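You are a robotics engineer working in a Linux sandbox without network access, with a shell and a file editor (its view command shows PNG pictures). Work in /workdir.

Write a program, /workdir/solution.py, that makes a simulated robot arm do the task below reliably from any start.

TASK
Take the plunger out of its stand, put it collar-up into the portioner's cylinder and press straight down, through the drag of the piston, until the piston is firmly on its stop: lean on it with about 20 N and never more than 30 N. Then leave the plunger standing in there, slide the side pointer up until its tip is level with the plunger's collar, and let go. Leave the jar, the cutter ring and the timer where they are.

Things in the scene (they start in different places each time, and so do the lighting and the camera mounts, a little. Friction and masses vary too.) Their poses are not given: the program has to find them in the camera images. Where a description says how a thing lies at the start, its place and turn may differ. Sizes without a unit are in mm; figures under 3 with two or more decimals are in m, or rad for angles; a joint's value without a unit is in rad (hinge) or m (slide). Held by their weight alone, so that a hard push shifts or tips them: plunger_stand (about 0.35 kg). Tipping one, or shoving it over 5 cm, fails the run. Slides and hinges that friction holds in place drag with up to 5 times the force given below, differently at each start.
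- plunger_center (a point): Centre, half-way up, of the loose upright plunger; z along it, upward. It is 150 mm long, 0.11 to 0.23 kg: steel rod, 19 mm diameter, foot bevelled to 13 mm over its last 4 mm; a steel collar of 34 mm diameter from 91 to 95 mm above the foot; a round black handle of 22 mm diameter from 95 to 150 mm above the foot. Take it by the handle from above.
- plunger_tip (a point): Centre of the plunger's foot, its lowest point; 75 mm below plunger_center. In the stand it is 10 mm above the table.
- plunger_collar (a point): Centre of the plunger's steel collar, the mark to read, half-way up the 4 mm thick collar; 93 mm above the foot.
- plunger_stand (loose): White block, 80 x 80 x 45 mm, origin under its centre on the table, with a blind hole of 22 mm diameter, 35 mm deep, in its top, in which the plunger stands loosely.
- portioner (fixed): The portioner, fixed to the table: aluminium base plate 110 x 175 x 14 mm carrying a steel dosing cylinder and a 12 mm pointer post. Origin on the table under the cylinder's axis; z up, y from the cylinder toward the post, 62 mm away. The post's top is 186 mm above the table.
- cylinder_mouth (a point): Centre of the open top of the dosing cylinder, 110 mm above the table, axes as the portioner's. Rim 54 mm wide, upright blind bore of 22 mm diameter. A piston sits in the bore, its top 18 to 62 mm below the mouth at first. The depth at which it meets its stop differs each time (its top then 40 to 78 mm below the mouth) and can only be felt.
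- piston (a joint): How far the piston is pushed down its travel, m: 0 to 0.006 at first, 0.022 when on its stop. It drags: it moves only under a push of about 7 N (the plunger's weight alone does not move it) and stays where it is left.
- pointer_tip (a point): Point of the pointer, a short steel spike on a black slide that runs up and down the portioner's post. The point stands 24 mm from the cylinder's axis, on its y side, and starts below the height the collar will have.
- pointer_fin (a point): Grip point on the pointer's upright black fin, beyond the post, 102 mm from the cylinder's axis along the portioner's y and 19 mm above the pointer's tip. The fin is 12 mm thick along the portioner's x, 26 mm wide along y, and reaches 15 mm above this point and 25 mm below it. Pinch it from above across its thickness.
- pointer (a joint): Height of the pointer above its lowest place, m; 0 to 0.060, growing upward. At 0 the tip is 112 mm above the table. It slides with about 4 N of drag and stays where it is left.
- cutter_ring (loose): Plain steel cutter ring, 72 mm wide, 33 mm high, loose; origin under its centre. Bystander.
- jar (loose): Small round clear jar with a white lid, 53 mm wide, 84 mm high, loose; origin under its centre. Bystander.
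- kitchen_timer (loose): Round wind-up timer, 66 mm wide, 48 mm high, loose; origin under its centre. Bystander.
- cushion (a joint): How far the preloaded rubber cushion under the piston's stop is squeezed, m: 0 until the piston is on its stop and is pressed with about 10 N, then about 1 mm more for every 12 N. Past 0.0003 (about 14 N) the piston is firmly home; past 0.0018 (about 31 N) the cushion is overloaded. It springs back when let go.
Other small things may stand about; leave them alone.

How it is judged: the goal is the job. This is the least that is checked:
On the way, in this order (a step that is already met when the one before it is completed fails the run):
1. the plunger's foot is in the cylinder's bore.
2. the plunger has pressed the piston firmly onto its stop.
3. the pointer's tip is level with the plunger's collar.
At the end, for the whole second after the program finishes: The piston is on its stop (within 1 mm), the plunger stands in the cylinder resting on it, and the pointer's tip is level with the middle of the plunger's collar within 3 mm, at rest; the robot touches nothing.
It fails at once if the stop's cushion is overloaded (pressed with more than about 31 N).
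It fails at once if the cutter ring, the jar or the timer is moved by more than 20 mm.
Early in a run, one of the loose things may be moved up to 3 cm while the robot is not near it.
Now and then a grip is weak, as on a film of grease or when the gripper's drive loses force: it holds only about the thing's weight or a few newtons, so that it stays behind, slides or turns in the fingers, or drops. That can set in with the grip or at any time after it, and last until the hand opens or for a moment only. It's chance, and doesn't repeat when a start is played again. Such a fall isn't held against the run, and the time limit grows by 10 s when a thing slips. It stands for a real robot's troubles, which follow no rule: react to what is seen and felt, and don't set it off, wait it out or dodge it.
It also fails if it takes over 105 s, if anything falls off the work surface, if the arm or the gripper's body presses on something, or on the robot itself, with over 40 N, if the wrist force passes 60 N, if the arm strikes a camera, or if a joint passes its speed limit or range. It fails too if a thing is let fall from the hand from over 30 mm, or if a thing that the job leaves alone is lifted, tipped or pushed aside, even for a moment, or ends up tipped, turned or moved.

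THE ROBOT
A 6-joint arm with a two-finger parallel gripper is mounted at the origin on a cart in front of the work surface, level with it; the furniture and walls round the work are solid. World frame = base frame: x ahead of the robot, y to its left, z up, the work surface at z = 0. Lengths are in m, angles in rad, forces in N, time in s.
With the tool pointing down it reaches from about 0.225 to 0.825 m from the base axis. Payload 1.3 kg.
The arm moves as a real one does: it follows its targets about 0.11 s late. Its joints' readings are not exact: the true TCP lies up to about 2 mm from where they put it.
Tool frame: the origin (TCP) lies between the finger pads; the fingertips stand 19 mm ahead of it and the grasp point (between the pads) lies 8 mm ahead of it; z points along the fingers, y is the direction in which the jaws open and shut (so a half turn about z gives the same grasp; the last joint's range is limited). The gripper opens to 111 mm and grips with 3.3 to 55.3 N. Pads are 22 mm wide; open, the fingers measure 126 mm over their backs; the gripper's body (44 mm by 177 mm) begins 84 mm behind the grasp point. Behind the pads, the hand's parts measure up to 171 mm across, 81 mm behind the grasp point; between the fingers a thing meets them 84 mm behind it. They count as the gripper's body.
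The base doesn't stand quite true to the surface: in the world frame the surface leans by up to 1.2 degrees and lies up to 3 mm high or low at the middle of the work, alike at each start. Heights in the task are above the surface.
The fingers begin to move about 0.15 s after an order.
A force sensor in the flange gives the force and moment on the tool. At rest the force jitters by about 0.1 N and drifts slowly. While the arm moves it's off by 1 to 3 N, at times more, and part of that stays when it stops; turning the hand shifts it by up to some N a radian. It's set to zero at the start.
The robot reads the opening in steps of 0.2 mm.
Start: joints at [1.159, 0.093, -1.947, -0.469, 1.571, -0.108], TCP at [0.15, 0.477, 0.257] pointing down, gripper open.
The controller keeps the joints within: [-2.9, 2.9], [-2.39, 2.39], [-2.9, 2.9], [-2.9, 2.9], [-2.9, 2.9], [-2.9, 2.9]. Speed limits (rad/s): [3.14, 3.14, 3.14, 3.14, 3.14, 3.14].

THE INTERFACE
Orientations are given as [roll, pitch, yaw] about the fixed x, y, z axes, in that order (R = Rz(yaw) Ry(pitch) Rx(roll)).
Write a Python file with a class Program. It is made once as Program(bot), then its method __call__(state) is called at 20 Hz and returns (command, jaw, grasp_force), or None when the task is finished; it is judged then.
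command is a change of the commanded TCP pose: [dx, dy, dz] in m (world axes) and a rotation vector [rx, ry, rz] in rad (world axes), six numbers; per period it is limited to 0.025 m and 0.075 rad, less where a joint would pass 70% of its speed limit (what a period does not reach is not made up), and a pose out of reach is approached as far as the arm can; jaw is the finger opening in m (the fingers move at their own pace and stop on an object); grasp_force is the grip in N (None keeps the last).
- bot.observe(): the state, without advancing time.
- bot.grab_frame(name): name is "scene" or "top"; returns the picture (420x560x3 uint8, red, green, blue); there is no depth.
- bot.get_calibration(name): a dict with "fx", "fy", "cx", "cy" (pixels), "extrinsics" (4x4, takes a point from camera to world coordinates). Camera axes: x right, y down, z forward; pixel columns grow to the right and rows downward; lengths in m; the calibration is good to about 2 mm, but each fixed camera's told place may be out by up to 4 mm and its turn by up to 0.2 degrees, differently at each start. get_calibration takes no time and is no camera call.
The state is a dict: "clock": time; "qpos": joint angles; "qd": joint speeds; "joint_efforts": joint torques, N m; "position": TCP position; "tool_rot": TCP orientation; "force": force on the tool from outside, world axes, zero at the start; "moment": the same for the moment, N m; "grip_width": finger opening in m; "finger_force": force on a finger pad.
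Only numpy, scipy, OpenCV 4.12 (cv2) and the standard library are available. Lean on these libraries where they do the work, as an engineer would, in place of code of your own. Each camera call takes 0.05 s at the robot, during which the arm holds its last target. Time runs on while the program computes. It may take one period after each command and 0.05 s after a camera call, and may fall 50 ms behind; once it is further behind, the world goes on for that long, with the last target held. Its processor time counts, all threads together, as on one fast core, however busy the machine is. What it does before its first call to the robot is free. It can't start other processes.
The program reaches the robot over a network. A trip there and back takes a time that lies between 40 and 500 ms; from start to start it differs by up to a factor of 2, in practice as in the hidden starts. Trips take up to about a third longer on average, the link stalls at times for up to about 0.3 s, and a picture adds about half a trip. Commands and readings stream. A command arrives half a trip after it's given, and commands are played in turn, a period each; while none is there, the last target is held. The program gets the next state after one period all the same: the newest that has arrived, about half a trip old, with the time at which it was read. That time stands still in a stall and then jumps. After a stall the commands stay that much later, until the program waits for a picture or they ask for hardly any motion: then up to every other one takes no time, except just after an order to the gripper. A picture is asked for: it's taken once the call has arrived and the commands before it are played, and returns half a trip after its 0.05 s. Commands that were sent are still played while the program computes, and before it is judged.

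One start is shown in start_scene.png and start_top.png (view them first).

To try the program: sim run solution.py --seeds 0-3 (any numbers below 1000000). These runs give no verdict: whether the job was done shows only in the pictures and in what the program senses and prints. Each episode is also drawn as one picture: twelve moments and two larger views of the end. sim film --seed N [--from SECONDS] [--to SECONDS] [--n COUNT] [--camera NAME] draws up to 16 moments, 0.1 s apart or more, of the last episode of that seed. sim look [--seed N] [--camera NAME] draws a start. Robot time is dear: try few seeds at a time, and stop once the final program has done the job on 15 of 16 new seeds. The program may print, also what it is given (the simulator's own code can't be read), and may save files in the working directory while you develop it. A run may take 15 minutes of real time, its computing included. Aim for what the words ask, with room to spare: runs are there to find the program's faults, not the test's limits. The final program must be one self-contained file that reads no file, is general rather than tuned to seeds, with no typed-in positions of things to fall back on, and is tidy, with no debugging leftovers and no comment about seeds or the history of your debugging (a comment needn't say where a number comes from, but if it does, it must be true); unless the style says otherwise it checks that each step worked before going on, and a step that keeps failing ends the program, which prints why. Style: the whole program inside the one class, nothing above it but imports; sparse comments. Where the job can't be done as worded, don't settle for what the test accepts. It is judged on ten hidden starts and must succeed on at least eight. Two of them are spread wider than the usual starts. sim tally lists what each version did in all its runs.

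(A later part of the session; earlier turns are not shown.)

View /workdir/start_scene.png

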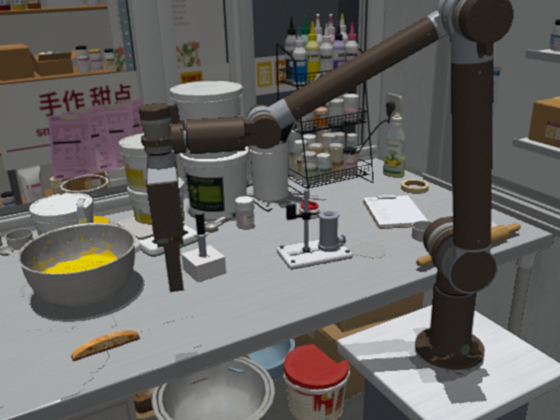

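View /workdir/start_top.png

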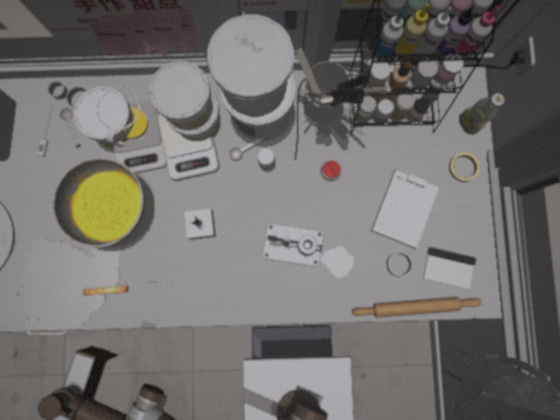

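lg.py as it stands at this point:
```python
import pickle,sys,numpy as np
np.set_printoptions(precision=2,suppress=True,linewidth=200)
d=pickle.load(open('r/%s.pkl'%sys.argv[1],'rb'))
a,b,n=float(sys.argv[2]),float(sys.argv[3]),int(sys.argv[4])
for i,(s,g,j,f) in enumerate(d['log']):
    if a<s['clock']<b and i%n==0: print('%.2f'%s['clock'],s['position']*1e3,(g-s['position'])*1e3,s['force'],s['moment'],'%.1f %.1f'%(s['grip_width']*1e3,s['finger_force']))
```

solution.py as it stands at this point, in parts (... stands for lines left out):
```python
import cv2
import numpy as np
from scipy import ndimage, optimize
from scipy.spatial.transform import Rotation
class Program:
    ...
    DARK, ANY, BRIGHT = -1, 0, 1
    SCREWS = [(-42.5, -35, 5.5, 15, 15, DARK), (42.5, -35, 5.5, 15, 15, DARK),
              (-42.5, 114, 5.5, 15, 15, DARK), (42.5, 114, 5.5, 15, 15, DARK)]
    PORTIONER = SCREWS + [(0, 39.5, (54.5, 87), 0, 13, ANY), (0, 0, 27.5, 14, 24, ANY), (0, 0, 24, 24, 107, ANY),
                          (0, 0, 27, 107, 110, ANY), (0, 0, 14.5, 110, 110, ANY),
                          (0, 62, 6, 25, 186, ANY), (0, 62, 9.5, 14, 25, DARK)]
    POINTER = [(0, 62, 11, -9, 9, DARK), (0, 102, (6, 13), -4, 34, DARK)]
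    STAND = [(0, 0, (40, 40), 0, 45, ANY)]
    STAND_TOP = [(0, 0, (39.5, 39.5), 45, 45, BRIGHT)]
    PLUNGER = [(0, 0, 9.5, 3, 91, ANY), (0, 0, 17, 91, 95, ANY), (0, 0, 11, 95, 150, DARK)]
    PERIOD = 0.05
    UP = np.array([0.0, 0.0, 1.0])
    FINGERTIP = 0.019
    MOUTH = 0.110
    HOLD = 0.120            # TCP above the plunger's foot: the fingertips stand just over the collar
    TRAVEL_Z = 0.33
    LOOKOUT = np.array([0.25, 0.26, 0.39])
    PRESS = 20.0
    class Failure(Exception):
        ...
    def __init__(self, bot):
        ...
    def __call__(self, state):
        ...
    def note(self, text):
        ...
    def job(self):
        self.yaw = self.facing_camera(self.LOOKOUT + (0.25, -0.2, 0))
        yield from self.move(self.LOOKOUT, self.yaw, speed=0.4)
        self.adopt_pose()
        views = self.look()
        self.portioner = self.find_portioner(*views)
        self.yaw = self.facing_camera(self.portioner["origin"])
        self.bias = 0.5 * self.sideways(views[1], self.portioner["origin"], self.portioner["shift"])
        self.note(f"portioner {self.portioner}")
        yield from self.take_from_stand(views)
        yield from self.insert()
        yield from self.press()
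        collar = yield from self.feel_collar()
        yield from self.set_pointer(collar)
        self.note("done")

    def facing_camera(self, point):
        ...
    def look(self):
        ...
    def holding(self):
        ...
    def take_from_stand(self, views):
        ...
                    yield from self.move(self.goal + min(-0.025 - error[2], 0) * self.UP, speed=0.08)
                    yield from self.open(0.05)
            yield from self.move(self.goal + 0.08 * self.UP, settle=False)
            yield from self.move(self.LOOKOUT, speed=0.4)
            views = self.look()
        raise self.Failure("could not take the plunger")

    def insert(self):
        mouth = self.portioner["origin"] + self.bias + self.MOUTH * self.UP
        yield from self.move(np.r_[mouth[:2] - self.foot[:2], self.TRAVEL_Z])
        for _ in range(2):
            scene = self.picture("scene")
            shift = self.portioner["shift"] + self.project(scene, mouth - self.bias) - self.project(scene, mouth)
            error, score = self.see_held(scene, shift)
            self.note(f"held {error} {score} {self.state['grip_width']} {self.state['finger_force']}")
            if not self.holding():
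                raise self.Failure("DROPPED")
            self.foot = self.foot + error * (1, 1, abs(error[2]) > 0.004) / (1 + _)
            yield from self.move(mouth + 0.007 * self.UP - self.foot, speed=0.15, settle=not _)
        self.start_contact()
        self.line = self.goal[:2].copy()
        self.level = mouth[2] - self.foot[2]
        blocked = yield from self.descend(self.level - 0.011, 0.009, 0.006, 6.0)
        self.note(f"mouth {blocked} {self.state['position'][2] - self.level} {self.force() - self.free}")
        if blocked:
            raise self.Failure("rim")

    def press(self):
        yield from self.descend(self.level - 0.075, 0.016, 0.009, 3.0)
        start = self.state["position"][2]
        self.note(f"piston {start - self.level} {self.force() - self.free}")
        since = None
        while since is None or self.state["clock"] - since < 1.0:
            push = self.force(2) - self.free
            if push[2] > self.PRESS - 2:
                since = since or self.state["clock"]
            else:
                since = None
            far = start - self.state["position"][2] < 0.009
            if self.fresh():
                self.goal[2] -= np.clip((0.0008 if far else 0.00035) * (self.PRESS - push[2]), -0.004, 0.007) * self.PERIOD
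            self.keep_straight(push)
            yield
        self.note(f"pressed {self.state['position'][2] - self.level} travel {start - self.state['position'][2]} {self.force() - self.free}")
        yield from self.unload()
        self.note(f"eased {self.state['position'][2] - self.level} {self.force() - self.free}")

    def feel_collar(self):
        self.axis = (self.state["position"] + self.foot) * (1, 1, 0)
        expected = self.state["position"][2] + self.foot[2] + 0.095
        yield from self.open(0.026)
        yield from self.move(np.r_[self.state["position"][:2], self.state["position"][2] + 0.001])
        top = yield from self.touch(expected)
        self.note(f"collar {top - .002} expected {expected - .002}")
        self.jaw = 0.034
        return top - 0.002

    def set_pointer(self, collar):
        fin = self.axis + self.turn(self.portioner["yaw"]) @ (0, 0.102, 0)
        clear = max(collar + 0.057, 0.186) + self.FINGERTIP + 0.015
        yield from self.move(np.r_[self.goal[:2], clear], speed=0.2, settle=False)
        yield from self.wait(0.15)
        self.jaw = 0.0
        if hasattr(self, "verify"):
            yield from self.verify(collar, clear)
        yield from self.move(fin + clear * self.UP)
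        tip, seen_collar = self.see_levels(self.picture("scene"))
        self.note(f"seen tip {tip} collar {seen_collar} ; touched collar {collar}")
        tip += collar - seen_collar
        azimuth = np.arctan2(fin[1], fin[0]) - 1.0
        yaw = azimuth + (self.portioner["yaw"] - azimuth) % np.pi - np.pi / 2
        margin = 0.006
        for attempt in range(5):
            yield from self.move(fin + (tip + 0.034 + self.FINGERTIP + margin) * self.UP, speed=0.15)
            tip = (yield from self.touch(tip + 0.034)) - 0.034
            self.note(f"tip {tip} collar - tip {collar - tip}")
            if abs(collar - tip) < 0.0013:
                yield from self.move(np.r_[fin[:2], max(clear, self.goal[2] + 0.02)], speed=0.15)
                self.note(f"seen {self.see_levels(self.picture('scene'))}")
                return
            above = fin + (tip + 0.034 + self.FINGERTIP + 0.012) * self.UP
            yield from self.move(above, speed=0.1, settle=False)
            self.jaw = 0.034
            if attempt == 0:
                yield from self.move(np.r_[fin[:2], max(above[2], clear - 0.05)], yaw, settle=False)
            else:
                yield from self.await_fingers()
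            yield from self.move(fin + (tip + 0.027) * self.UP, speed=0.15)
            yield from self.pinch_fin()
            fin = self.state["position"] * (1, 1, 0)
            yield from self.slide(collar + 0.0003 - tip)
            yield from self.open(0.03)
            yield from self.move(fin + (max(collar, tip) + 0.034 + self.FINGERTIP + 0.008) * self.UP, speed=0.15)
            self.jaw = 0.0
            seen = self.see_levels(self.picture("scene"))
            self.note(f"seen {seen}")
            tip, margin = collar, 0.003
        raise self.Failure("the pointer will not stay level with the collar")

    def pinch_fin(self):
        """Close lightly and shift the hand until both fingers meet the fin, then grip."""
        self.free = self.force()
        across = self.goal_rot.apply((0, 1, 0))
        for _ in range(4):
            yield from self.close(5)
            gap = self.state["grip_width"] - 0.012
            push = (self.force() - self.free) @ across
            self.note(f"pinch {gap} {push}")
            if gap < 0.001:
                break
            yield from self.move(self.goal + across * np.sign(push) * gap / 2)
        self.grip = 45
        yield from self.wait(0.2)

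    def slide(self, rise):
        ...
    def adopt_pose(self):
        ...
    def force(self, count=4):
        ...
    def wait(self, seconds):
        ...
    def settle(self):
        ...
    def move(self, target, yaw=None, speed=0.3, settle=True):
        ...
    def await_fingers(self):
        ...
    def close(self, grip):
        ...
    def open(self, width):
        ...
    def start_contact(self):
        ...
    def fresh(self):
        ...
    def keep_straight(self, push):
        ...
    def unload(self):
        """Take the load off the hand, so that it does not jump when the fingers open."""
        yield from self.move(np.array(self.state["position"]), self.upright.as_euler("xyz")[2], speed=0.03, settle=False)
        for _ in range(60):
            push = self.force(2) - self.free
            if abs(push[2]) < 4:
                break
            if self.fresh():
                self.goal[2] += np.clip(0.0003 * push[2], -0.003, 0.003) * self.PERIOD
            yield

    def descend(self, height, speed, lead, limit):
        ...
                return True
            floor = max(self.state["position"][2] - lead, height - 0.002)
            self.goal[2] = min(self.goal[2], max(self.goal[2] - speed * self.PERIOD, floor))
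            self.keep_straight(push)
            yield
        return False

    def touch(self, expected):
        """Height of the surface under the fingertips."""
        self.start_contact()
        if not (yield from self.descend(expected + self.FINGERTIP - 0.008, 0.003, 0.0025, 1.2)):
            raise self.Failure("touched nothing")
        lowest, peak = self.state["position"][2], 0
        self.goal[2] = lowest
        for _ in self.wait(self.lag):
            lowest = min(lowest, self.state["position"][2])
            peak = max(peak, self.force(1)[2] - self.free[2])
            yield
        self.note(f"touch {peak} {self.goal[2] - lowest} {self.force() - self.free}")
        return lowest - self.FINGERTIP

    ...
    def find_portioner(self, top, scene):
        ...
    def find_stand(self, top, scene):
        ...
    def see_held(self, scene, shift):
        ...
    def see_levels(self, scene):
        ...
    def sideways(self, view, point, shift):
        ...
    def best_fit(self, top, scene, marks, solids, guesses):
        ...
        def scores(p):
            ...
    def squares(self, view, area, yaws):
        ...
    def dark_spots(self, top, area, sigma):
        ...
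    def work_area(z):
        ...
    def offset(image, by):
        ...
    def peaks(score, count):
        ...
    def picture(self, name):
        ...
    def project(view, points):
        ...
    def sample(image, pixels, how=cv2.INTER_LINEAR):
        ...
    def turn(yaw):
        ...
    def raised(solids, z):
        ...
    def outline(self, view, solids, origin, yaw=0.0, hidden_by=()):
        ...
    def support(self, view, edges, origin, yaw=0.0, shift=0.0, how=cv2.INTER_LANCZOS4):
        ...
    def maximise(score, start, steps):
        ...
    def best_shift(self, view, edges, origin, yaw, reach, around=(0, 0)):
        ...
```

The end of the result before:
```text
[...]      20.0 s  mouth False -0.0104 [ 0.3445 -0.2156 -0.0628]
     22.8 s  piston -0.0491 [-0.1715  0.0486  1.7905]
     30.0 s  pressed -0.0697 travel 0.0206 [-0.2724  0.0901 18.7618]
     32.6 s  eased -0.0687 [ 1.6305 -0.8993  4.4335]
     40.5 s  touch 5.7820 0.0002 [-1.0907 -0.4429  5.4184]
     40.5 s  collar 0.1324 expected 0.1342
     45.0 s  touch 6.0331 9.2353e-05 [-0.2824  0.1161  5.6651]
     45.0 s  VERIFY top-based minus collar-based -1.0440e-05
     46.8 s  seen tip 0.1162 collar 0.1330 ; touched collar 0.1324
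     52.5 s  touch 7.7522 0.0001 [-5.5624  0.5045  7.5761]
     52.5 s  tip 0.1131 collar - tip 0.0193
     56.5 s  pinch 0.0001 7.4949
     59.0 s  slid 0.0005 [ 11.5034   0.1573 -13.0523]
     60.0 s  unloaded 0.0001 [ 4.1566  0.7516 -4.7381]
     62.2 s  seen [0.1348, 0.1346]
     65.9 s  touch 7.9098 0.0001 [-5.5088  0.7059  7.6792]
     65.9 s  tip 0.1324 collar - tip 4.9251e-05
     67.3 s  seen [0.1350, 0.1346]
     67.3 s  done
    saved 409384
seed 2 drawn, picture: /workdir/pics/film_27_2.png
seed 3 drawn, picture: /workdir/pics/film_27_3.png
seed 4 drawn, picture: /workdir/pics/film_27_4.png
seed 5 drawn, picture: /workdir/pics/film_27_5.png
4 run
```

```bash
cd /workdir; python3 lg.py 418330 22 46.2 6 | cut -c1-82; echo;  python3 lg.py 435395 56 66 5| cut -c1-120
```

```text
22.16 [477.4  153.77 175.9 ] [-0.07  0.17 -7.01] [-2.88 -0.94 -0.7 ] [-0.01  0.   
22.47 [479.78 153.82 175.25] [-3.17  0.31 -8.91] [-7.   -2.17 10.94] [-0.29  1.34 
22.77 [479.64 153.83 172.26] [-4.08  0.53 -7.86] [-6.96 -2.13 11.39] [-0.25  1.25 
23.05 [479.52 153.82 171.02] [-5.02  0.76 -8.5 ] [-6.17 -1.55 11.45] [-0.23  0.99 
23.36 [479.35 153.84 169.76] [-5.87  0.93 -9.11] [-4.91 -1.06 11.33] [-0.15  0.69 
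23.66 [479.14 153.83 168.52] [-6.62  1.13 -9.78] [-4.12 -1.22 10.93] [-0.11  0.41 
23.94 [478.91 153.84 167.24] [ -7.26   1.33 -10.43] [-3.26 -1.38 11.08] [-0.06  0.
24.24 [478.72 153.83 165.81] [ -7.85   1.54 -10.06] [-2.17 -0.69 10.91] [-0.01 -0.
24.55 [478.44 153.81 164.67] [-8.27  1.75 -9.81] [-1.42 -0.78 10.59] [ 0.05 -0.25 
24.83 [478.19 153.85 164.1 ] [ -8.59   1.91 -10.16] [-1.15 -0.69 10.44] [ 0.07 -0.
25.06 [477.98 153.91 163.61] [ -8.79   1.99 -10.43] [-0.95 -0.76 10.29] [ 0.09 -0.
25.47 [477.82 153.94 162.73] [ -9.05   2.13 -10.51] [-1.16 -0.54 10.21] [ 0.08 -0.
25.74 [477.74 154.02 162.11] [ -9.33   2.17 -10.82] [-0.89 -0.63 10.53] [ 0.07 -0.
26.06 [477.66 154.14 161.32] [ -9.6    2.15 -10.96] [-0.74 -0.47 10.26] [ 0.08 -0.
26.37 [477.65 154.14 160.59] [ -9.93   2.23 -11.17] [-0.91 -0.83  9.93] [ 0.1  -0.
26.66 [477.63 154.15 159.87] [-10.23   2.29 -11.42] [-0.95 -0.97 10.12] [ 0.09 -0.
26.97 [477.71 154.15 159.31] [-10.63   2.34 -11.77] [-1.61 -1.18 11.27] [ 0.05 -0.
27.25 [477.85 154.16 159.14] [-11.16   2.4  -12.35] [-2.29 -1.28 13.14] [ 0.01 -0.
27.57 [478.   154.19 159.02] [-11.76   2.43 -12.79] [-3.14 -1.65 14.54] [-0.04  0.
27.87 [478.05 154.18 158.94] [-12.29   2.5  -13.13] [-3.17 -1.35 15.49] [-0.05  0.
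28.15 [478.06 154.19 158.9 ] [-12.79   2.54 -13.47] [-3.31 -1.39 15.67] [-0.05  0.
28.46 [478.02 154.2  158.86] [-13.24   2.59 -13.79] [-2.86 -1.38 15.95] [-0.04  0.
28.74 [477.95 154.22 158.86] [-13.63   2.62 -14.12] [-2.31 -1.25 16.29] [-0.02 -0.
29.07 [477.88 154.21 158.85] [-13.98   2.67 -14.42] [-1.78 -1.16 16.39] [ 0.03 -0.
29.37 [477.79 154.24 158.81] [-14.29   2.69 -14.66] [-1.47 -1.13 16.48] [ 0.04 -0.
29.67 [477.73 154.23 158.79] [-14.6    2.73 -14.93] [-1.19 -1.13 16.5 ] [ 0.05 -0.
29.97 [477.77 154.11 158.8 ] [-15.02   2.92 -15.21] [-1.3 -1.1 16.8] [ 0.09 -0.42 
30.26 [477.79 154.05 158.79] [-15.41   3.07 -15.47] [-1.04 -0.82 16.36] [ 0.1  -0.
30.55 [477.79 154.03 158.78] [-15.79   3.21 -15.75] [-1.03 -0.82 16.41] [ 0.08 -0.
30.63 [477.78 154.05 158.78] [-15.97   3.25 -15.9 ] [-1.37 -0.88 16.35] [ 0.09 -0.
31.16 [477.79 154.01 158.78] [-16.37   3.41 -16.21] [-1.02 -0.82 16.4 ] [ 0.1  -0.
31.47 [477.79 154.03 158.79] [-16.76   3.5  -16.52] [-0.83 -0.79 16.35] [ 0.1  -0.
31.77 [477.78 154.03 158.77] [-17.12   3.61 -16.8 ] [-0.98 -0.86 16.38] [ 0.07 -0.
32.07 [477.77 154.05 158.77] [-17.5    3.71 -17.09] [-0.96 -0.79 16.31] [ 0.09 -0.
32.36 [477.77 154.03 158.78] [-17.88   3.84 -17.41] [-1.01 -0.8  16.31] [ 0.08 -0.
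32.67 [477.78 154.03 158.78] [-18.27   3.96 -17.71] [-1.12 -0.8  16.35] [ 0.09 -0.
32.95 [477.77 154.04 158.78] [-18.65   4.07 -18.01] [-1.21 -0.81 16.48] [ 0.09 -0.
33.27 [477.71 154.03 158.76] [-18.94   4.19 -18.27] [-1.11 -0.77 16.87] [ 0.1  -0.
33.55 [477.64 154.02 158.7 ] [-19.21   4.33 -18.45] [-0.87 -0.5  17.23] [ 0.09 -0.
33.86 [477.64 153.93 158.68] [-19.53   4.55 -18.62] [-1.08 -0.67 17.48] [ 0.1  -0.
34.17 [477.66 153.72 158.63] [-19.87   4.98 -18.75] [-0.95 -0.91 17.66] [ 0.09 -0.
34.46 [477.62 153.86 158.66] [-20.17   5.07 -18.95] [-0.64 -0.86 17.55] [ 0.11 -0.
34.75 [477.5  154.09 158.65] [-19.17   4.67 -18.07] [-0.57 -0.68 17.44] [ 0.1  -0.
35.07 [477.46 154.22 158.65] [-14.87   3.48 -14.08] [-0.66 -0.66 17.28] [ 0.12 -0.
35.37 [477.46 154.21 158.63] [-9.01  2.03 -8.54] [-0.97 -0.85 17.19] [ 0.09 -0.49 
35.67 [477.68 153.96 158.62] [-3.68  0.92 -3.31] [-2.22 -1.12 17.74] [-0.    0.02 
35.97 [478.39 153.38 158.82] [-1.1   0.67 -0.41] [-3.51 -0.85 15.3 ] [ 0.01  0.4  
36.25 [478.59 153.91 159.03] [-1.05  0.09  0.22] [-4.59 -1.05 13.04] [-0.15  0.66 
36.56 [478.76 153.86 159.07] [-1.22  0.13  1.07] [-5.24 -1.1  12.  ] [-0.15  0.77 
36.86 [478.66 153.94 159.31] [-1.11  0.06  1.74] [-4.67 -1.3  10.19] [-0.13  0.62 
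37.17 [478.42 153.97 159.51] [-0.88  0.03  2.41] [-3.21 -0.74  8.07] [-0.05  0.23 
37.44 [478.22 153.98 159.56] [-0.67  0.01  3.06] [-2.15 -0.56  5.87] [ 0.04 -0.13 
37.59 [478.08 153.97 159.57] [-0.53  0.02  3.42] [-1.45 -0.57  5.03] [ 0.07 -0.31 
38.04 [475.78 153.47 159.9 ] [1.76 0.53 3.16] [-1.02 -0.48 -1.22] [ 0.09 -0.49 -0.
38.37 [477.17 153.72 163.22] [ 0.38  0.28 -0.16] [-2.41 -0.52  0.28] [ 0.   -0.03 
38.67 [477.32 153.73 163.58] [0.06 0.08 0.61] [-2.6  -0.72 -0.09] [-0.02 -0.03 -0.
38.96 [477.33 153.76 163.6 ] [-0.   -0.02  0.98] [-2.63 -0.73 -0.05] [ 0.   -0.03 
39.26 [477.69 153.82 165.6 ] [-0.36 -0.08 -1.17] [-2.78 -0.71 -0.25] [ 0.   -0.02 
39.56 [477.56 153.81 165.5 ] [-0.19 -0.06 -1.97] [-2.72 -0.93 -0.3 ] [ 0.01 -0.01 
39.87 [477.55 153.78 165.46] [-0.13 -0.01 -2.5 ] [-2.75 -1.03 -0.42] [ 0.   -0.03 
40.16 [478.4  153.97 166.16] [-1.09 -0.23 -3.2 ] [-2.65 -1.32 -0.11] [-0.   -0.01 
40.43 [478.65 154.02 166.35] [-1.7  -0.35 -3.39] [-2.56 -0.9  -0.01] [-0.02  0.   
40.77 [477.85 153.74 164.36] [-1.09 -0.07 -2.15] [-2.89 -0.58 -0.01] [ 0.01 -0.01 
41.07 [477.15 153.72 163.41] [-0.32 -0.03 -2.1 ] [-2.53 -1.03 -0.22] [-0.01 -0.   
41.37 [476.35 153.66 161.87] [ 0.91  0.09 -1.46] [-2.55 -0.77  0.19] [ 0.   -0.02 
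41.67 [476.83 153.74 161.09] [ 0.9   0.07 -1.58] [-2.58 -0.88  0.06] [-0.01 -0.   
41.96 [477.38 154.26 160.36] [ 0.56 -0.5  -1.75] [-2.85 -0.79  0.07] [-0.   -0.01 
42.26 [477.7  154.32 159.5 ] [ 0.28 -0.77 -1.79] [-2.72 -0.93  0.37] [-0.    0.   
42.56 [477.77 154.22 158.61] [ 0.17 -0.83 -1.8 ] [-2.45 -0.73  0.6 ] [-0.02  0.02 
42.86 [477.73 154.14 157.72] [ 0.19 -0.9  -1.81] [-2.47 -0.95  0.57] [-0.02  0.01 
43.15 [477.66 154.13 156.84] [ 0.26 -1.01 -1.83] [-2.66 -0.81  0.7 ] [-0.   -0.02 
43.44 [477.6  154.12 155.97] [ 0.36 -1.11 -1.86] [-2.47 -0.37  0.21] [-0.01 -0.01 
43.76 [477.86 153.22 155.01] [ 0.06 -0.11 -1.8 ] [-2.42 -0.77  0.54] [-0.01  0.   
44.06 [477.9  153.07 154.14] [-0.05  0.28 -1.83] [-2.58 -0.65  0.37] [-0.01 -0.02 
44.37 [477.93 153.09 153.57] [-0.17  0.55 -2.16] [-2.43 -0.6   0.12] [-0.01 -0.01 
44.66 [477.91 153.15 152.7 ] [-0.24  0.77 -2.19] [-2.69 -0.46  0.2 ] [-0.02 -0.01 
44.96 [477.88 153.24 151.8 ] [-0.29  0.93 -2.19] [-2.81 -0.67  0.23] [-0.02 -0.   
45.26 [477.88 153.21 150.88] [-0.37  1.22 -2.17] [-2.97 -0.78  0.56] [-0.01 -0.01 
45.49 [478.35 152.44 150.71] [-0.89  2.08  0.09] [-2.92 -0.69  1.2 ] [-0.03  0.04 
45.87 [479.09 152.92 150.75] [-1.63  1.6   1.43] [-3.22 -1.37  5.22] [-0.19  0.17 
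46.17 [479.13 151.34 150.46] [-1.67  3.18 43.95] [-2.83 -1.44  6.55] [-0.17  0.14 

56.11 [578.61 199.21 177.35] [1.09 0.08 3.75] [1.93 5.58 0.11] [ 0.15 -0.04 -0.06] 6.9 0.0
56.30 [578.69 199.15 178.29] [1.01 0.14 3.19] [ 1.66  5.59 -0.78] [ 0.15 -0.07 -0.06] 31.9 0.0
56.62 [578.78 199.02 178.72] [0.92 0.27 3.15] [ 3.11  5.12 -0.43] [ 0.15 -0.09 -0.08] 33.9 0.0
56.88 [578.97 198.97 179.45] [0.73 0.31 2.74] [ 3.52  5.03 -0.57] [ 0.16 -0.11 -0.07] 33.9 0.0
57.11 [578.99 198.93 179.85] [0.71 0.35 2.53] [ 4.25  4.74 -0.37] [ 0.15 -0.15 -0.07] 33.9 0.0
57.35 [579.   198.92 180.16] [ 0.7   0.36 -8.07] [ 4.72  4.32 -0.68] [ 0.13 -0.16 -0.09] 33.9 0.0
57.62 [579.   198.93 180.4 ] [  0.7    0.36 -36.39] [ 5.54  4.11 -0.6 ] [ 0.11 -0.17 -0.09] 33.9 0.0
57.85 [581.3  199.45 181.88] [ -1.6   -0.17 -39.23] [ 6.03  3.66 -0.13] [ 0.11 -0.15 -0.08] 33.9 0.0
58.11 [582.08 199.59 155.01] [ -2.38  -0.31 -12.36] [ 5.95  3.56 -0.42] [ 0.11 -0.19 -0.07] 33.9 0.0
58.37 [580.87 199.26 145.55] [-1.16  0.02 -2.91] [ 5.69  3.85 -0.06] [ 0.12 -0.15 -0.08] 33.9 0.0
58.60 [580.19 199.07 143.81] [-0.49  0.22 -1.17] [5.95 3.92 0.22] [ 0.11 -0.18 -0.08] 33.9 0.0
58.88 [579.99 199.01 143.32] [-0.29  0.27 -0.68] [5.93 4.46 0.33] [ 0.13 -0.18 -0.08] 33.9 0.0
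59.11 [579.94 199.01 143.26] [-0.24  0.28 -0.61] [6.02 4.57 0.5 ] [ 0.13 -0.17 -0.07] 33.9 0.0
59.37 [583.13 197.55 143.89] [-3.43  1.74 -1.25] [16.62  8.57 -4.64] [ 0.99 -2.02 -0.07] 12.3 5.3
59.62 [583.05 197.32 144.  ] [-3.35  1.97 -1.36] [16.15  7.64 -4.42] [ 0.74 -2.01 -0.08] 12.3 5.0
59.88 [583.02 197.31 143.96] [-3.31  1.98  2.68] [16.48  7.8  -3.57] [ 0.85 -1.66 -0.07] 11.9 45.0
60.12 [583.02 197.32 143.98] [-3.32  1.97  7.67] [17.09  7.94 -3.35] [ 0.83 -1.77 -0.08] 11.9 45.0
60.36 [582.99 197.32 144.05] [-3.29  1.97 12.6 ] [20.43  8.77 -6.1 ] [ 1.13 -2.68 -0.06] 11.9 44.9
60.62 [582.96 197.31 144.29] [-3.26  1.97 17.36] [ 23.82  10.15 -13.04] [ 1.49 -3.75 -0.07] 11.9 44.8
60.88 [582.97 197.3  148.52] [-3.27  1.99 18.12] [ 24.07   9.73 -13.04] [ 1.46 -3.7  -0.09] 11.9 44.8
61.12 [583.01 197.29 153.21] [-3.31  1.99 18.13] [ 23.33   9.88 -13.37] [ 1.46 -3.7  -0.08] 11.9 44.8
61.38 [583.05 197.28 158.18] [-3.35  2.01 16.61] [ 23.27   9.93 -13.26] [ 1.47 -3.69 -0.08] 11.9 44.8
61.62 [583.06 197.25 162.3 ] [-3.36  2.03 14.84] [ 23.89   9.38 -12.68] [ 1.45 -3.7  -0.09] 11.9 44.8
61.86 [583.09 197.25 165.05] [-3.39  2.04 13.59] [ 23.81   9.62 -13.19] [ 1.45 -3.7  -0.08] 11.9 44.8
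62.09 [583.1  197.25 166.97] [-3.4   2.04 12.61] [ 23.45  10.2  -13.06] [ 1.46 -3.7  -0.1 ] 11.9 44.8
62.37 [583.09 197.25 168.31] [-3.39  2.04 11.81] [ 23.37   9.74 -13.01] [ 1.46 -3.69 -0.08] 11.9 44.8
62.62 [583.11 197.24 169.12] [-3.41  2.05 11.38] [ 23.3    9.69 -12.86] [ 1.47 -3.69 -0.1 ] 11.9 44.8
62.87 [583.12 197.25 169.56] [-3.36  2.   11.05] [ 23.26   9.62 -12.83] [ 1.46 -3.68 -0.08] 11.9 44.8
63.12 [583.1  197.24 169.9 ] [-1.89  1.15  5.93] [ 23.19   9.65 -12.69] [ 1.46 -3.67 -0.09] 11.9 44.8
63.38 [583.11 197.25 170.  ] [-0.22  0.13  0.27] [ 22.69   9.52 -12.44] [ 1.41 -3.58 -0.08] 11.9 44.8
63.62 [583.24 197.23 169.94] [-0.13  0.02 -0.83] [17.62  8.12 -9.43] [ 1.12 -2.45 -0.1 ] 11.9 44.8
63.85 [583.41 197.29 169.69] [-0.3  -0.04 -0.79] [ 8.43  4.8  -1.4 ] [ 0.48 -0.47 -0.09] 11.9 44.8
64.12 [583.41 197.3  169.69] [-0.29 -0.05 -0.79] [ 7.97  4.79 -1.28] [ 0.52 -0.31 -0.09] 11.9 44.9
64.36 [583.37 195.95 169.59] [-0.26  1.3  -0.69] [ 6.16  4.26 -0.08] [ 0.09 -0.17 -0.08] 28.3 0.0
64.62 [582.78 197.75 169.49] [ 0.33 -0.49  0.56] [ 5.81  4.58 -0.06] [ 0.16 -0.16 -0.07] 29.9 0.0
64.85 [582.88 197.76 169.66] [ 0.19 -0.44 24.05] [6.03 4.14 0.02] [ 0.13 -0.18 -0.06] 30.1 0.0
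65.12 [578.57 197.26 168.02] [ 4.47  0.07 34.37] [ 5.49  4.1  -1.86] [ 0.13 -0.14 -0.07] 30.1 0.0
65.37 [582.99 197.71 198.34] [ 0.06 -0.38  4.05] [5.58 5.26 0.69] [ 0.11 -0.16 -0.07] 30.1 0.0
```

```bash
cd /workdir; python3 - <<'E'
s=open('solution.py').read()
def sub(a,b,new):
    global s
    i=s.index(a); j=s.index(b,i); s=s[:i]+new+s[j:]
sub('    def insert','    def pinch_fin','''    def insert(self):
        mouth = self.portioner["origin"] + self.bias + self.MOUTH * self.UP
        ahead = self.turn(self.yaw)[:, 0]
        yield from self.move(np.r_[mouth[:2] - self.foot[:2], self.TRAVEL_Z])
        for search in (0, 0.005, -0.005, 0.01, -0.01):
            scene = self.picture("scene")
            shift = self.portioner["shift"] + self.project(scene, mouth - self.bias) - self.project(scene, mouth)
            error, score = self.see_held(scene, shift)
            self.note(f"held {error} {score} {self.state['grip_width']} {self.state['finger_force']}")
            if not self.holding():
                raise self.Failure("DROPPED")
            self.foot = self.foot + error * (1, 1, abs(error[2]) > 0.005)
            yield from self.move(mouth + search * ahead + 0.007 * self.UP - self.foot, speed=0.2)
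            self.start_contact()
            level = mouth[2] - self.foot[2]
            if not (yield from self.descend(level - 0.008, 0.01, 0.006, 5.0)):
                yield from self.descend(level - 0.14, 0.016, 0.009, 3.0)
            self.note(f"contact {self.state['position'][2] - level} {self.force() - self.free}")
            if self.state["position"][2] < level - 0.013:
                return
            yield from self.move(np.r_[self.line, level + 0.025], self.yaw, speed=0.1)
        raise self.Failure("the plunger will not go into the bore")

    def press(self):
        start = self.state["position"][2]
        for target in (self.PRESS, self.PRESS + 5):
            yield from self.lean(target)
            self.note(f"pressed travel {start - self.state['position'][2]} {self.force() - self.free}")
            if start - self.state["position"][2] > 0.014:
                break
        yield from self.unload()
        self.note(f"eased {self.force() - self.free}")

    def lean(self, target):
        """Push down until the force has stood at the target for a while and nothing moves any more."""
        since, height = self.state["clock"], self.state["position"][2]
        while self.state["clock"] - since < 0.9:
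            push = self.force(2) - self.free
            short = target - push[2]
            if short > 2 or height - self.state["position"][2] > 0.001:
                since, height = self.state["clock"], self.state["position"][2]
            if self.fresh():
                self.goal[2] -= np.clip(0.00045 * short, 0.0016 if short > 2 else -0.004, 0.0045) * self.PERIOD
            self.keep_straight(push)
            yield

    def feel_collar(self):
        self.axis = (self.state["position"] + self.foot) * (1, 1, 0)
        expected = self.state["position"][2] + self.foot[2] + 0.095
        rest = self.state["position"] + 0.001 * self.UP
        self.jaw = 0.026
        yield from self.move(rest, settle=False)
        yield from self.await_fingers()
        top = yield from self.touch(expected, 0.0055)
        self.note(f"collar {top - .002} expected {expected - .002}")
        self.jaw = 0.034
        return top - 0.002

    def set_pointer(self, collar):
        fin = self.axis + self.turn(self.portioner["yaw"]) @ (0, 0.102, 0)
        over = 0.034 + self.FINGERTIP
        clear = max(collar + 0.057, 0.186) + self.FINGERTIP + 0.015
        yield from self.move(np.r_[self.goal[:2], clear], speed=0.2, settle=False)
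        yield from self.wait(0.15)
        self.jaw = 0.0
        yield from self.move(fin + clear * self.UP)
        seen, seen_collar = self.see_levels(self.picture("scene"))
        self.note(f"seen tip {seen} collar {seen_collar} ; touched collar {collar}")
        tip, margin = seen + np.clip(collar - seen_collar, -0.003, 0.003), 0.005
        azimuth = np.arctan2(fin[1], fin[0]) - 1.0
        yaw = azimuth + (self.portioner["yaw"] - azimuth) % np.pi - np.pi / 2
        for attempt in range(5):
            yield from self.move(fin + (tip + over + margin) * self.UP, speed=0.15)
            tip = (yield from self.touch(tip + 0.034, 0.003)) - 0.034
            self.note(f"tip {tip} collar - tip {collar - tip}")
            if abs(collar - tip) < 0.0013:
                yield from self.move(np.r_[fin[:2], max(clear, self.goal[2] + 0.02)], speed=0.15)
                self.note(f"seen {self.see_levels(self.picture('scene'))}")
                return
            offset = tip - seen
            above = fin + (tip + over + 0.012) * self.UP
            yield from self.move(above, speed=0.1, settle=False)
            self.jaw = 0.034
            if attempt == 0:
                yield from self.move(np.r_[fin[:2], max(above[2], clear - 0.05)], yaw, settle=False)
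            else:
                yield from self.await_fingers()
            yield from self.move(fin + (tip + 0.027) * self.UP, speed=0.15)
            yield from self.pinch_fin()
            fin = self.state["position"] * (1, 1, 0)
            yield from self.slide(collar + 0.0003 - tip)
            yield from self.open(0.03)
            yield from self.move(fin + (max(collar, tip) + over + 0.008) * self.UP, speed=0.15, settle=False)
            yield from self.wait(0.2)
            self.jaw = 0.0
            seen, _ = self.see_levels(self.picture("scene"))
            self.note(f"seen {seen + offset - collar}")
            tip, margin = (collar, 0.0025) if abs(seen + offset - collar) < 0.003 else (seen + offset, 0.004)
        raise self.Failure("the pointer will not stay level with the collar")

''')
sub('        for _ in range(4):\n            yield from self.close(5)','        self.grip = 45','''        for _ in range(4):
            yield from self.close(5)
            gap = self.state["grip_width"] - 0.012
            push = (self.force() - self.free) @ across
            self.note(f"pinch {gap} {push} {(self.state['position'] - self.goal) @ across}")
            off = (self.state["position"] - self.goal) @ across + np.sign(push) * max(gap, 0) / 2
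            yield from self.move(self.goal + across * off, settle=False)
            if gap < 0.001:
                break
''')
s=s.replace("yield from self.wait(0.2)\n\n    def slide","yield from self.wait(0.15)\n\n    def slide")
s=s.replace('def touch(self, expected):','def touch(self, expected, speed):').replace('expected + self.FINGERTIP - 0.008, 0.003, 0.0025, 1.2)','expected + self.FINGERTIP - 0.012, speed, 0.0008 + 0.45 * speed, 1.2)')
s=s.replace("np.clip(0.0003 * push[2], -0.003, 0.003)","np.clip(0.0004 * push[2], -0.005, 0.005)").replace("if abs(push[2]) < 4:","if abs(push[2]) < 6:")
open('solution.py','w').write(s)
E
sim run dev.py --seeds 6-13 > out.txt; grep -v -e ' lag ' -e 'portioner {' -e 'stand {' -e drawn -e printed out.txt | cut -c1-140
```

```text
seed 6: ran (78.89 s, 1.34 s of it while the program computed)
  peaks (forces smoothed over 0.04 s; joint_speed as a share of its limit): {'wrist_N': 18.02, 'joint_speed': 0.4}
      7.6 s  recheck [-0.1164 -0.8037] 0.5419
     16.4 s  recheck [-0.111  -0.8004] 0.5443
     24.9 s  recheck [-0.1738 -0.6104] 0.5412
     27.5 s  firm 0.0212 [ 0.0953 -0.1117  0.0594]
     28.9 s  lifted 0.0212 [-0.648   0.0551 -2.243 ] [0.     0.     0.0035] 0.4470 39.9990
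     33.1 s  held [ 0.0008  0.0018 -0.    ] 0.4327 0.0212 39.9988
     38.1 s  contact -0.0223 [ 0.0176 -0.2538  2.402 ]
     47.3 s  pressed travel 0.0227 [ 0.0974 -0.313  18.6103]
     49.8 s  eased [0.7092 0.0216 6.0807]
     53.9 s  touch 6.6239 0.0001 [-1.1873 -0.8657  6.59  ]
     53.9 s  collar 0.1569 expected 0.1588
     55.9 s  seen tip 0.1134 collar 0.1566 ; touched collar 0.1569
     61.1 s  touch 5.7923 0.0001 [-3.065  -2.224   5.7307]
     61.1 s  tip 0.1123 collar - tip 0.0446
     65.1 s  pinch 0.0001 7.4623 0.0025
     69.5 s  slid 0.0005 [ 11.2201   9.3619 -10.8178]
     70.3 s  unloaded 0.0001 [ 5.1031  5.2045 -6.7996]
     71.8 s  seen 0.0001
     75.5 s  touch 5.6625 0.0001 [-4.0569 -2.8269  5.5983]
     75.5 s  tip 0.1567 collar - tip 0.0002
     76.9 s  seen [0.1582, 0.1578]
     76.9 s  done
    saved 418045
seed 7: ran (69.95 s, 0.75 s of it while the program computed)
  peaks (forces smoothed over 0.04 s; joint_speed as a share of its limit): {'wrist_N': 18.67, 'joint_speed': 0.4}
      6.4 s  recheck [-0.1104  0.019 ] 0.5787
      9.0 s  firm 0.0212 [-0.0378 -0.056  -0.0336]
     10.0 s  lifted 0.0212 [-0.3543 -0.1094 -2.0156] [0.0005 0.001  0.0017] 0.4778 39.9905
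     13.9 s  held [-0.0003 -0.0003 -0.004 ] 0.4062 0.0212 39.9991
     20.5 s  contact -0.0465 [-0.6803  0.5839  3.1922]
     28.0 s  pressed travel 0.0171 [-0.0827  0.0358 20.1465]
     30.2 s  eased [0.2632 0.003  5.8805]
     34.8 s  touch 7.3300 0.0002 [-0.6629 -0.0864  6.899 ]
     34.8 s  collar 0.1339 expected 0.1404
     37.1 s  seen tip 0.1180 collar 0.1380 ; touched collar 0.1339
     41.7 s  touch 5.6443 0.0004 [-3.7488  0.7932  4.909 ]
     41.7 s  tip 0.1145 collar - tip 0.0193
     45.5 s  pinch 0.0001 5.7887 0.0022
     48.1 s  slid 0.0005 [10.9508 -1.3536 -6.822 ]
     49.0 s  unloaded 0.0001 [ 6.5626 -0.4223 -6.1325]
     50.5 s  seen -0.0021
     54.4 s  touch 5.3735 0.0002 [-2.2848  0.4219  4.1003]
     54.4 s  tip 0.1323 collar - tip 0.0015
     57.7 s  pinch 0.0001 0.2519 5.5868e-05
     60.7 s  slid 0.0003 [10.9712 -1.5161 -6.6362]
     61.9 s  unloaded 1.1619e-05 [ 6.176  -0.8061 -5.9804]
     63.4 s  seen 0.0002
     66.7 s  touch 5.5173 0.0001 [-2.4726  0.3371  4.7144]
     66.7 s  tip 0.1339 collar - tip -5.7124e-05
     68.1 s  seen [0.1370, 0.1368]
     68.1 s  done
    saved 435429
seed 8: ran (64.23 s, 1.11 s of it while the program computed)
  peaks (forces smoothed over 0.04 s; joint_speed as a share of its limit): {'wrist_N': 19.29, 'joint_speed': 0.39}
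      8.0 s  recheck [-0.0997 -0.0897] 0.6002
     10.7 s  firm 0.0212 [ 0.0745  0.1414 -0.0345]
     11.9 s  lifted 0.0212 [-0.5124  0.5575 -1.9165] [-0.0003 -0.0004 -0.0113] 0.4672 39.9989
     11.9 s  SLIP at lift
     15.8 s  firm 0.0212 [ 0.0657 -0.3271  0.3834]
     17.0 s  lifted 0.0212 [-0.7929  0.2682 -1.8282] [0.0003 0.0003 0.0027] 0.4300 39.9773
     21.3 s  held [0.0006 0.0014 0.0011] 0.3757 0.0212 39.9776
     28.1 s  contact -0.0466 [-2.9968  0.3894  2.7218]
     36.1 s  pressed travel 0.0213 [-2.3717 -0.0823 18.9188]
     38.5 s  eased [-1.0382  0.8497  6.0558]
     42.6 s  touch 7.5138 0.0002 [-1.0419 -0.6991  7.4259]
     42.6 s  collar 0.1335 expected 0.1359
     44.7 s  seen tip 0.1154 collar 0.1364 ; touched collar 0.1335
     48.4 s  touch 6.6782 0.0001 [-4.7541 -2.3732  6.673 ]
     48.4 s  tip 0.1144 collar - tip 0.0190
     52.1 s  pinch 0.0001 5.8744 0.0011
     54.8 s  slid 0.0005 [ 12.5546   7.7519 -13.0788]
     55.6 s  unloaded 0.0001 [ 5.9545  3.9569 -7.8682]
     57.4 s  seen 0.0001
     60.9 s  touch 6.2898 0.0001 [-4.2881 -2.0212  5.8538]
     60.9 s  tip 0.1333 collar - tip 0.0001
     62.3 s  seen [0.1350, 0.1362]
     62.3 s  done
    saved 408232
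seed 9: ran (69.12 s, 0.98 s of it while the program computed)
  peaks (forces smoothed over 0.04 s; joint_speed as a share of its limit): {'wrist_N': 16.72, 'joint_speed': 0.39}
      7.3 s  recheck [-0.0019 -0.1341] 0.5443
      9.8 s  firm 0.0212 [-0.09   -0.1225  0.3916]
     11.0 s  lifted 0.0214 [-0.6313 -0.4909 -2.0883] [0.0013 0.003  0.0031] 0.4474 39.8097
     14.8 s  held [ 0.0004  0.0007 -0.0006] 0.4723 0.0212 39.8122
     21.8 s  contact -0.0557 [-0.3287  0.2433  1.83  ]
     28.8 s  pressed travel 0.0211 [-2.9521 -0.5429 18.7275]
     31.0 s  eased [ 0.9129 -0.0888  6.2488]
     34.9 s  touch 5.8290 0.0002 [-0.1303 -0.6309  5.6832]
     34.9 s  collar 0.1258 expected 0.1270
     37.4 s  seen tip 0.1166 collar 0.1304 ; touched collar 0.1258
     41.8 s  touch 4.3604 0.0006 [-2.5098 -0.8164  3.6181]
     41.8 s  tip 0.1135 collar - tip 0.0122
     45.6 s  pinch 0.0043 9.4660 0.0038
     46.5 s  pinch -8.2000e-05 -0.0124 0.0003
     48.5 s  slid 0.0005 [10.924   0.8682 -5.9298]
     48.6 s  unloaded 0.0002 [10.9055  0.9254 -5.7978]
     50.2 s  seen -0.0030
     54.1 s  touch 4.2067 0.0006 [-1.8161 -0.3582  3.8129]
     54.1 s  tip 0.1233 collar - tip 0.0025
     57.5 s  pinch 0.0001 -0.2033 -0.0001
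     60.5 s  slid 0.0005 [ 8.3319  0.2761 -5.5395]
     60.8 s  unloaded -2.2986e-05 [ 8.3185  0.5556 -5.4122]
     62.3 s  seen 0.0004
     65.8 s  touch 4.3847 0.0005 [-2.5781 -0.0486  3.6892]
     65.8 s  tip 0.1256 collar - tip 0.0002
     67.2 s  seen [0.1282, 0.1286]
     67.2 s  done
    saved 405693
seed 10: ran (58.48 s, 1.07 s of it while the program computed)
  peaks (forces smoothed over 0.04 s; joint_speed as a share of its limit): {'wrist_N': 19.81, 'joint_speed': 0.4}
      7.7 s  recheck [-0.0258  0.0965] 0.5038
     10.0 s  firm 0.0212 [-0.281   0.3508 -0.1403]
     11.3 s  lifted 0.0212 [-1.1063  0.6345 -1.9898] [0.0001 0.0001 0.001 ] 0.4414 39.9920
     14.7 s  held [0.0006 0.0011 0.0011] 0.3521 0.0212 39.9911
     20.8 s  contact -0.0427 [-0.6385 -0.3163  2.4449]
     30.1 s  pressed travel 0.0220 [ 0.5262  0.2874 19.0235]
     32.3 s  eased [ 0.8269 -0.1024  6.1152]
     36.4 s  touch 7.0223 0.0001 [-0.5493 -0.2109  6.5828]
     36.4 s  collar 0.1363 expected 0.1390
     38.5 s  seen tip 0.1174 collar 0.1396 ; touched collar 0.1363
     42.6 s  touch 5.1080 0.0001 [-3.5435 -1.0862  5.0185]
     42.6 s  tip 0.1148 collar - tip 0.0215
     46.4 s  pinch 0.0001 6.4369 0.0017
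     49.7 s  slid 0.0005 [ 14.4876   4.283  -13.0759]
     50.5 s  unloaded 0.0004 [ 5.6629  1.8496 -6.0351]
     52.0 s  seen -0.0007
     55.4 s  touch 4.6481 0.0001 [-2.4438 -0.7637  4.1356]
     55.4 s  tip 0.1359 collar - tip 0.0004
     56.7 s  seen [0.1390, 0.1396]
     56.7 s  done
    saved 421865
seed 11: ran (58.73 s, 0.93 s of it while the program computed)
  peaks (forces smoothed over 0.04 s; joint_speed as a share of its limit): {'wrist_N': 16.89, 'joint_speed': 0.41}
      7.2 s  recheck [-0.0275 -0.0023] 0.5237
      9.9 s  firm 0.0212 [-0.12    0.3842  0.1235]
     10.9 s  lifted 0.0212 [-0.3704  0.4819 -2.6328] [-0.0008 -0.0009  0.0024] 0.4051 39.9815
     15.2 s  held [0.0001 0.0003 0.0004] 0.4236 0.0212 39.9812
     21.4 s  contact -0.0401 [-0.0835 -0.1917  2.2954]
     29.5 s  pressed travel 0.0190 [-1.9778 -1.1626 19.0913]
     32.2 s  eased [0.8779 0.1085 5.9276]
     36.2 s  touch 5.9035 0.0002 [-0.6747 -0.583   5.6642]
     36.2 s  collar 0.1429 expected 0.1448
     38.5 s  seen tip 0.1148 collar 0.1466 ; touched collar 0.1429
     42.5 s  touch 4.5606 0.0001 [-3.1231 -1.6045  4.4692]
     42.5 s  tip 0.1134 collar - tip 0.0295
     46.4 s  pinch 0.0003 -6.8746 -0.0050
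     49.9 s  slid 0.0004 [  9.3445   5.275  -12.2098]
     50.8 s  unloaded 0.0002 [ 2.8933  2.0956 -7.428 ]
     52.2 s  seen 0.0012
     56.0 s  touch 5.1274 0.0001 [-3.5613 -1.8423  5.0858]
     56.0 s  tip 0.1430 collar - tip -0.0001
     56.9 s  seen [0.1452, 0.1454]
     56.9 s  done
    saved 411193
seed 12: ran (55.08 s, 0.97 s of it while the program computed)
  peaks (forces smoothed over 0.04 s; joint_speed as a share of its limit): {'wrist_N': 19.28, 'joint_speed': 0.39}
      6.9 s  recheck [-0.1248 -0.18  ] 0.5986
      9.2 s  firm 0.0212 [0.1021 0.196  0.2195]
     10.2 s  lifted 0.0212 [-0.3853  0.1656 -2.0996] [0.0005 0.0009 0.0014] 0.4833 39.9659
     13.5 s  held [0.0002 0.0003 0.0002] 0.3954 0.0212 39.9656
     19.4 s  contact -0.0383 [-0.2278  0.6347  2.9724]
     27.1 s  pressed travel 0.0200 [-0.2518  0.3382 18.4827]
     29.1 s  eased [ 1.2018 -0.2261  5.996 ]
     33.1 s  touch 7.9815 0.0002 [-0.6386 -0.1447  7.2908]
     33.1 s  collar 0.1439 expected 0.1454
     35.3 s  seen tip 0.1178 collar 0.1486 ; touched collar 0.1439
     39.3 s  touch 6.9822 0.0001 [-4.8524  0.2371  6.7456]
     39.3 s  tip 0.1156 collar - tip 0.0283
     43.0 s  pinch 0.0001 4.3936 0.0005
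     46.3 s  slid 0.0005 [ 14.8371  -0.6242 -13.0364]
     47.1 s  unloaded 0.0003 [ 6.9107  0.0997 -7.2207]
     48.6 s  seen -0.0003
     52.0 s  touch 6.2992 0.0001 [-4.1598  0.3791  5.9667]
     52.0 s  tip 0.1437 collar - tip 0.0002
     53.3 s  seen [0.1458, 0.1462]
     53.3 s  done
    saved 415045
seed 13: ran (59.78 s, 0.85 s of it while the program computed)
  peaks (forces smoothed over 0.04 s; joint_speed as a share of its limit): {'wrist_N': 16.35, 'joint_speed': 0.39}
      6.7 s  recheck [-0.1465  0.2869] 0.4972
      9.2 s  firm 0.0212 [-0.3    -0.2995  0.247 ]
     10.5 s  lifted 0.0212 [-1.0365 -0.2526 -2.6085] [0.0004 0.001  0.0015] 0.4214 39.9799
     14.6 s  held [-0.0007 -0.0009  0.0015] 0.3917 0.0212 39.9790
     19.9 s  contact -0.0283 [-0.3856  0.2868  1.8804]
     29.7 s  pressed travel 0.0199 [ 1.7636 -0.6587 18.299 ]
     32.2 s  eased [ 1.4953 -0.5441  6.3955]
     36.4 s  touch 6.0810 0.0002 [-0.1156  0.0234  5.9437]
     36.4 s  collar 0.1538 expected 0.1556
     38.5 s  seen tip 0.1136 collar 0.1592 ; touched collar 0.1538
     43.0 s  touch 3.7761 0.0004 [-1.5914  0.2988  3.0952]
     43.0 s  tip 0.1100 collar - tip 0.0437
     47.1 s  pinch 0.0007 9.7743 0.0019
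     51.3 s  slid 0.0005 [ 9.1789 -0.781  -5.237 ]
     51.8 s  unloaded 0.0001 [ 8.9028 -0.6874 -5.2199]
     53.2 s  seen -0.0015
     56.7 s  touch 3.6202 0.0004 [-1.5077 -0.0384  2.9368]
     56.7 s  tip 0.1528 collar - tip 0.0009
     58.0 s  seen [0.1578, 0.1570]
     58.0 s  done
    saved 433024
8 run
```

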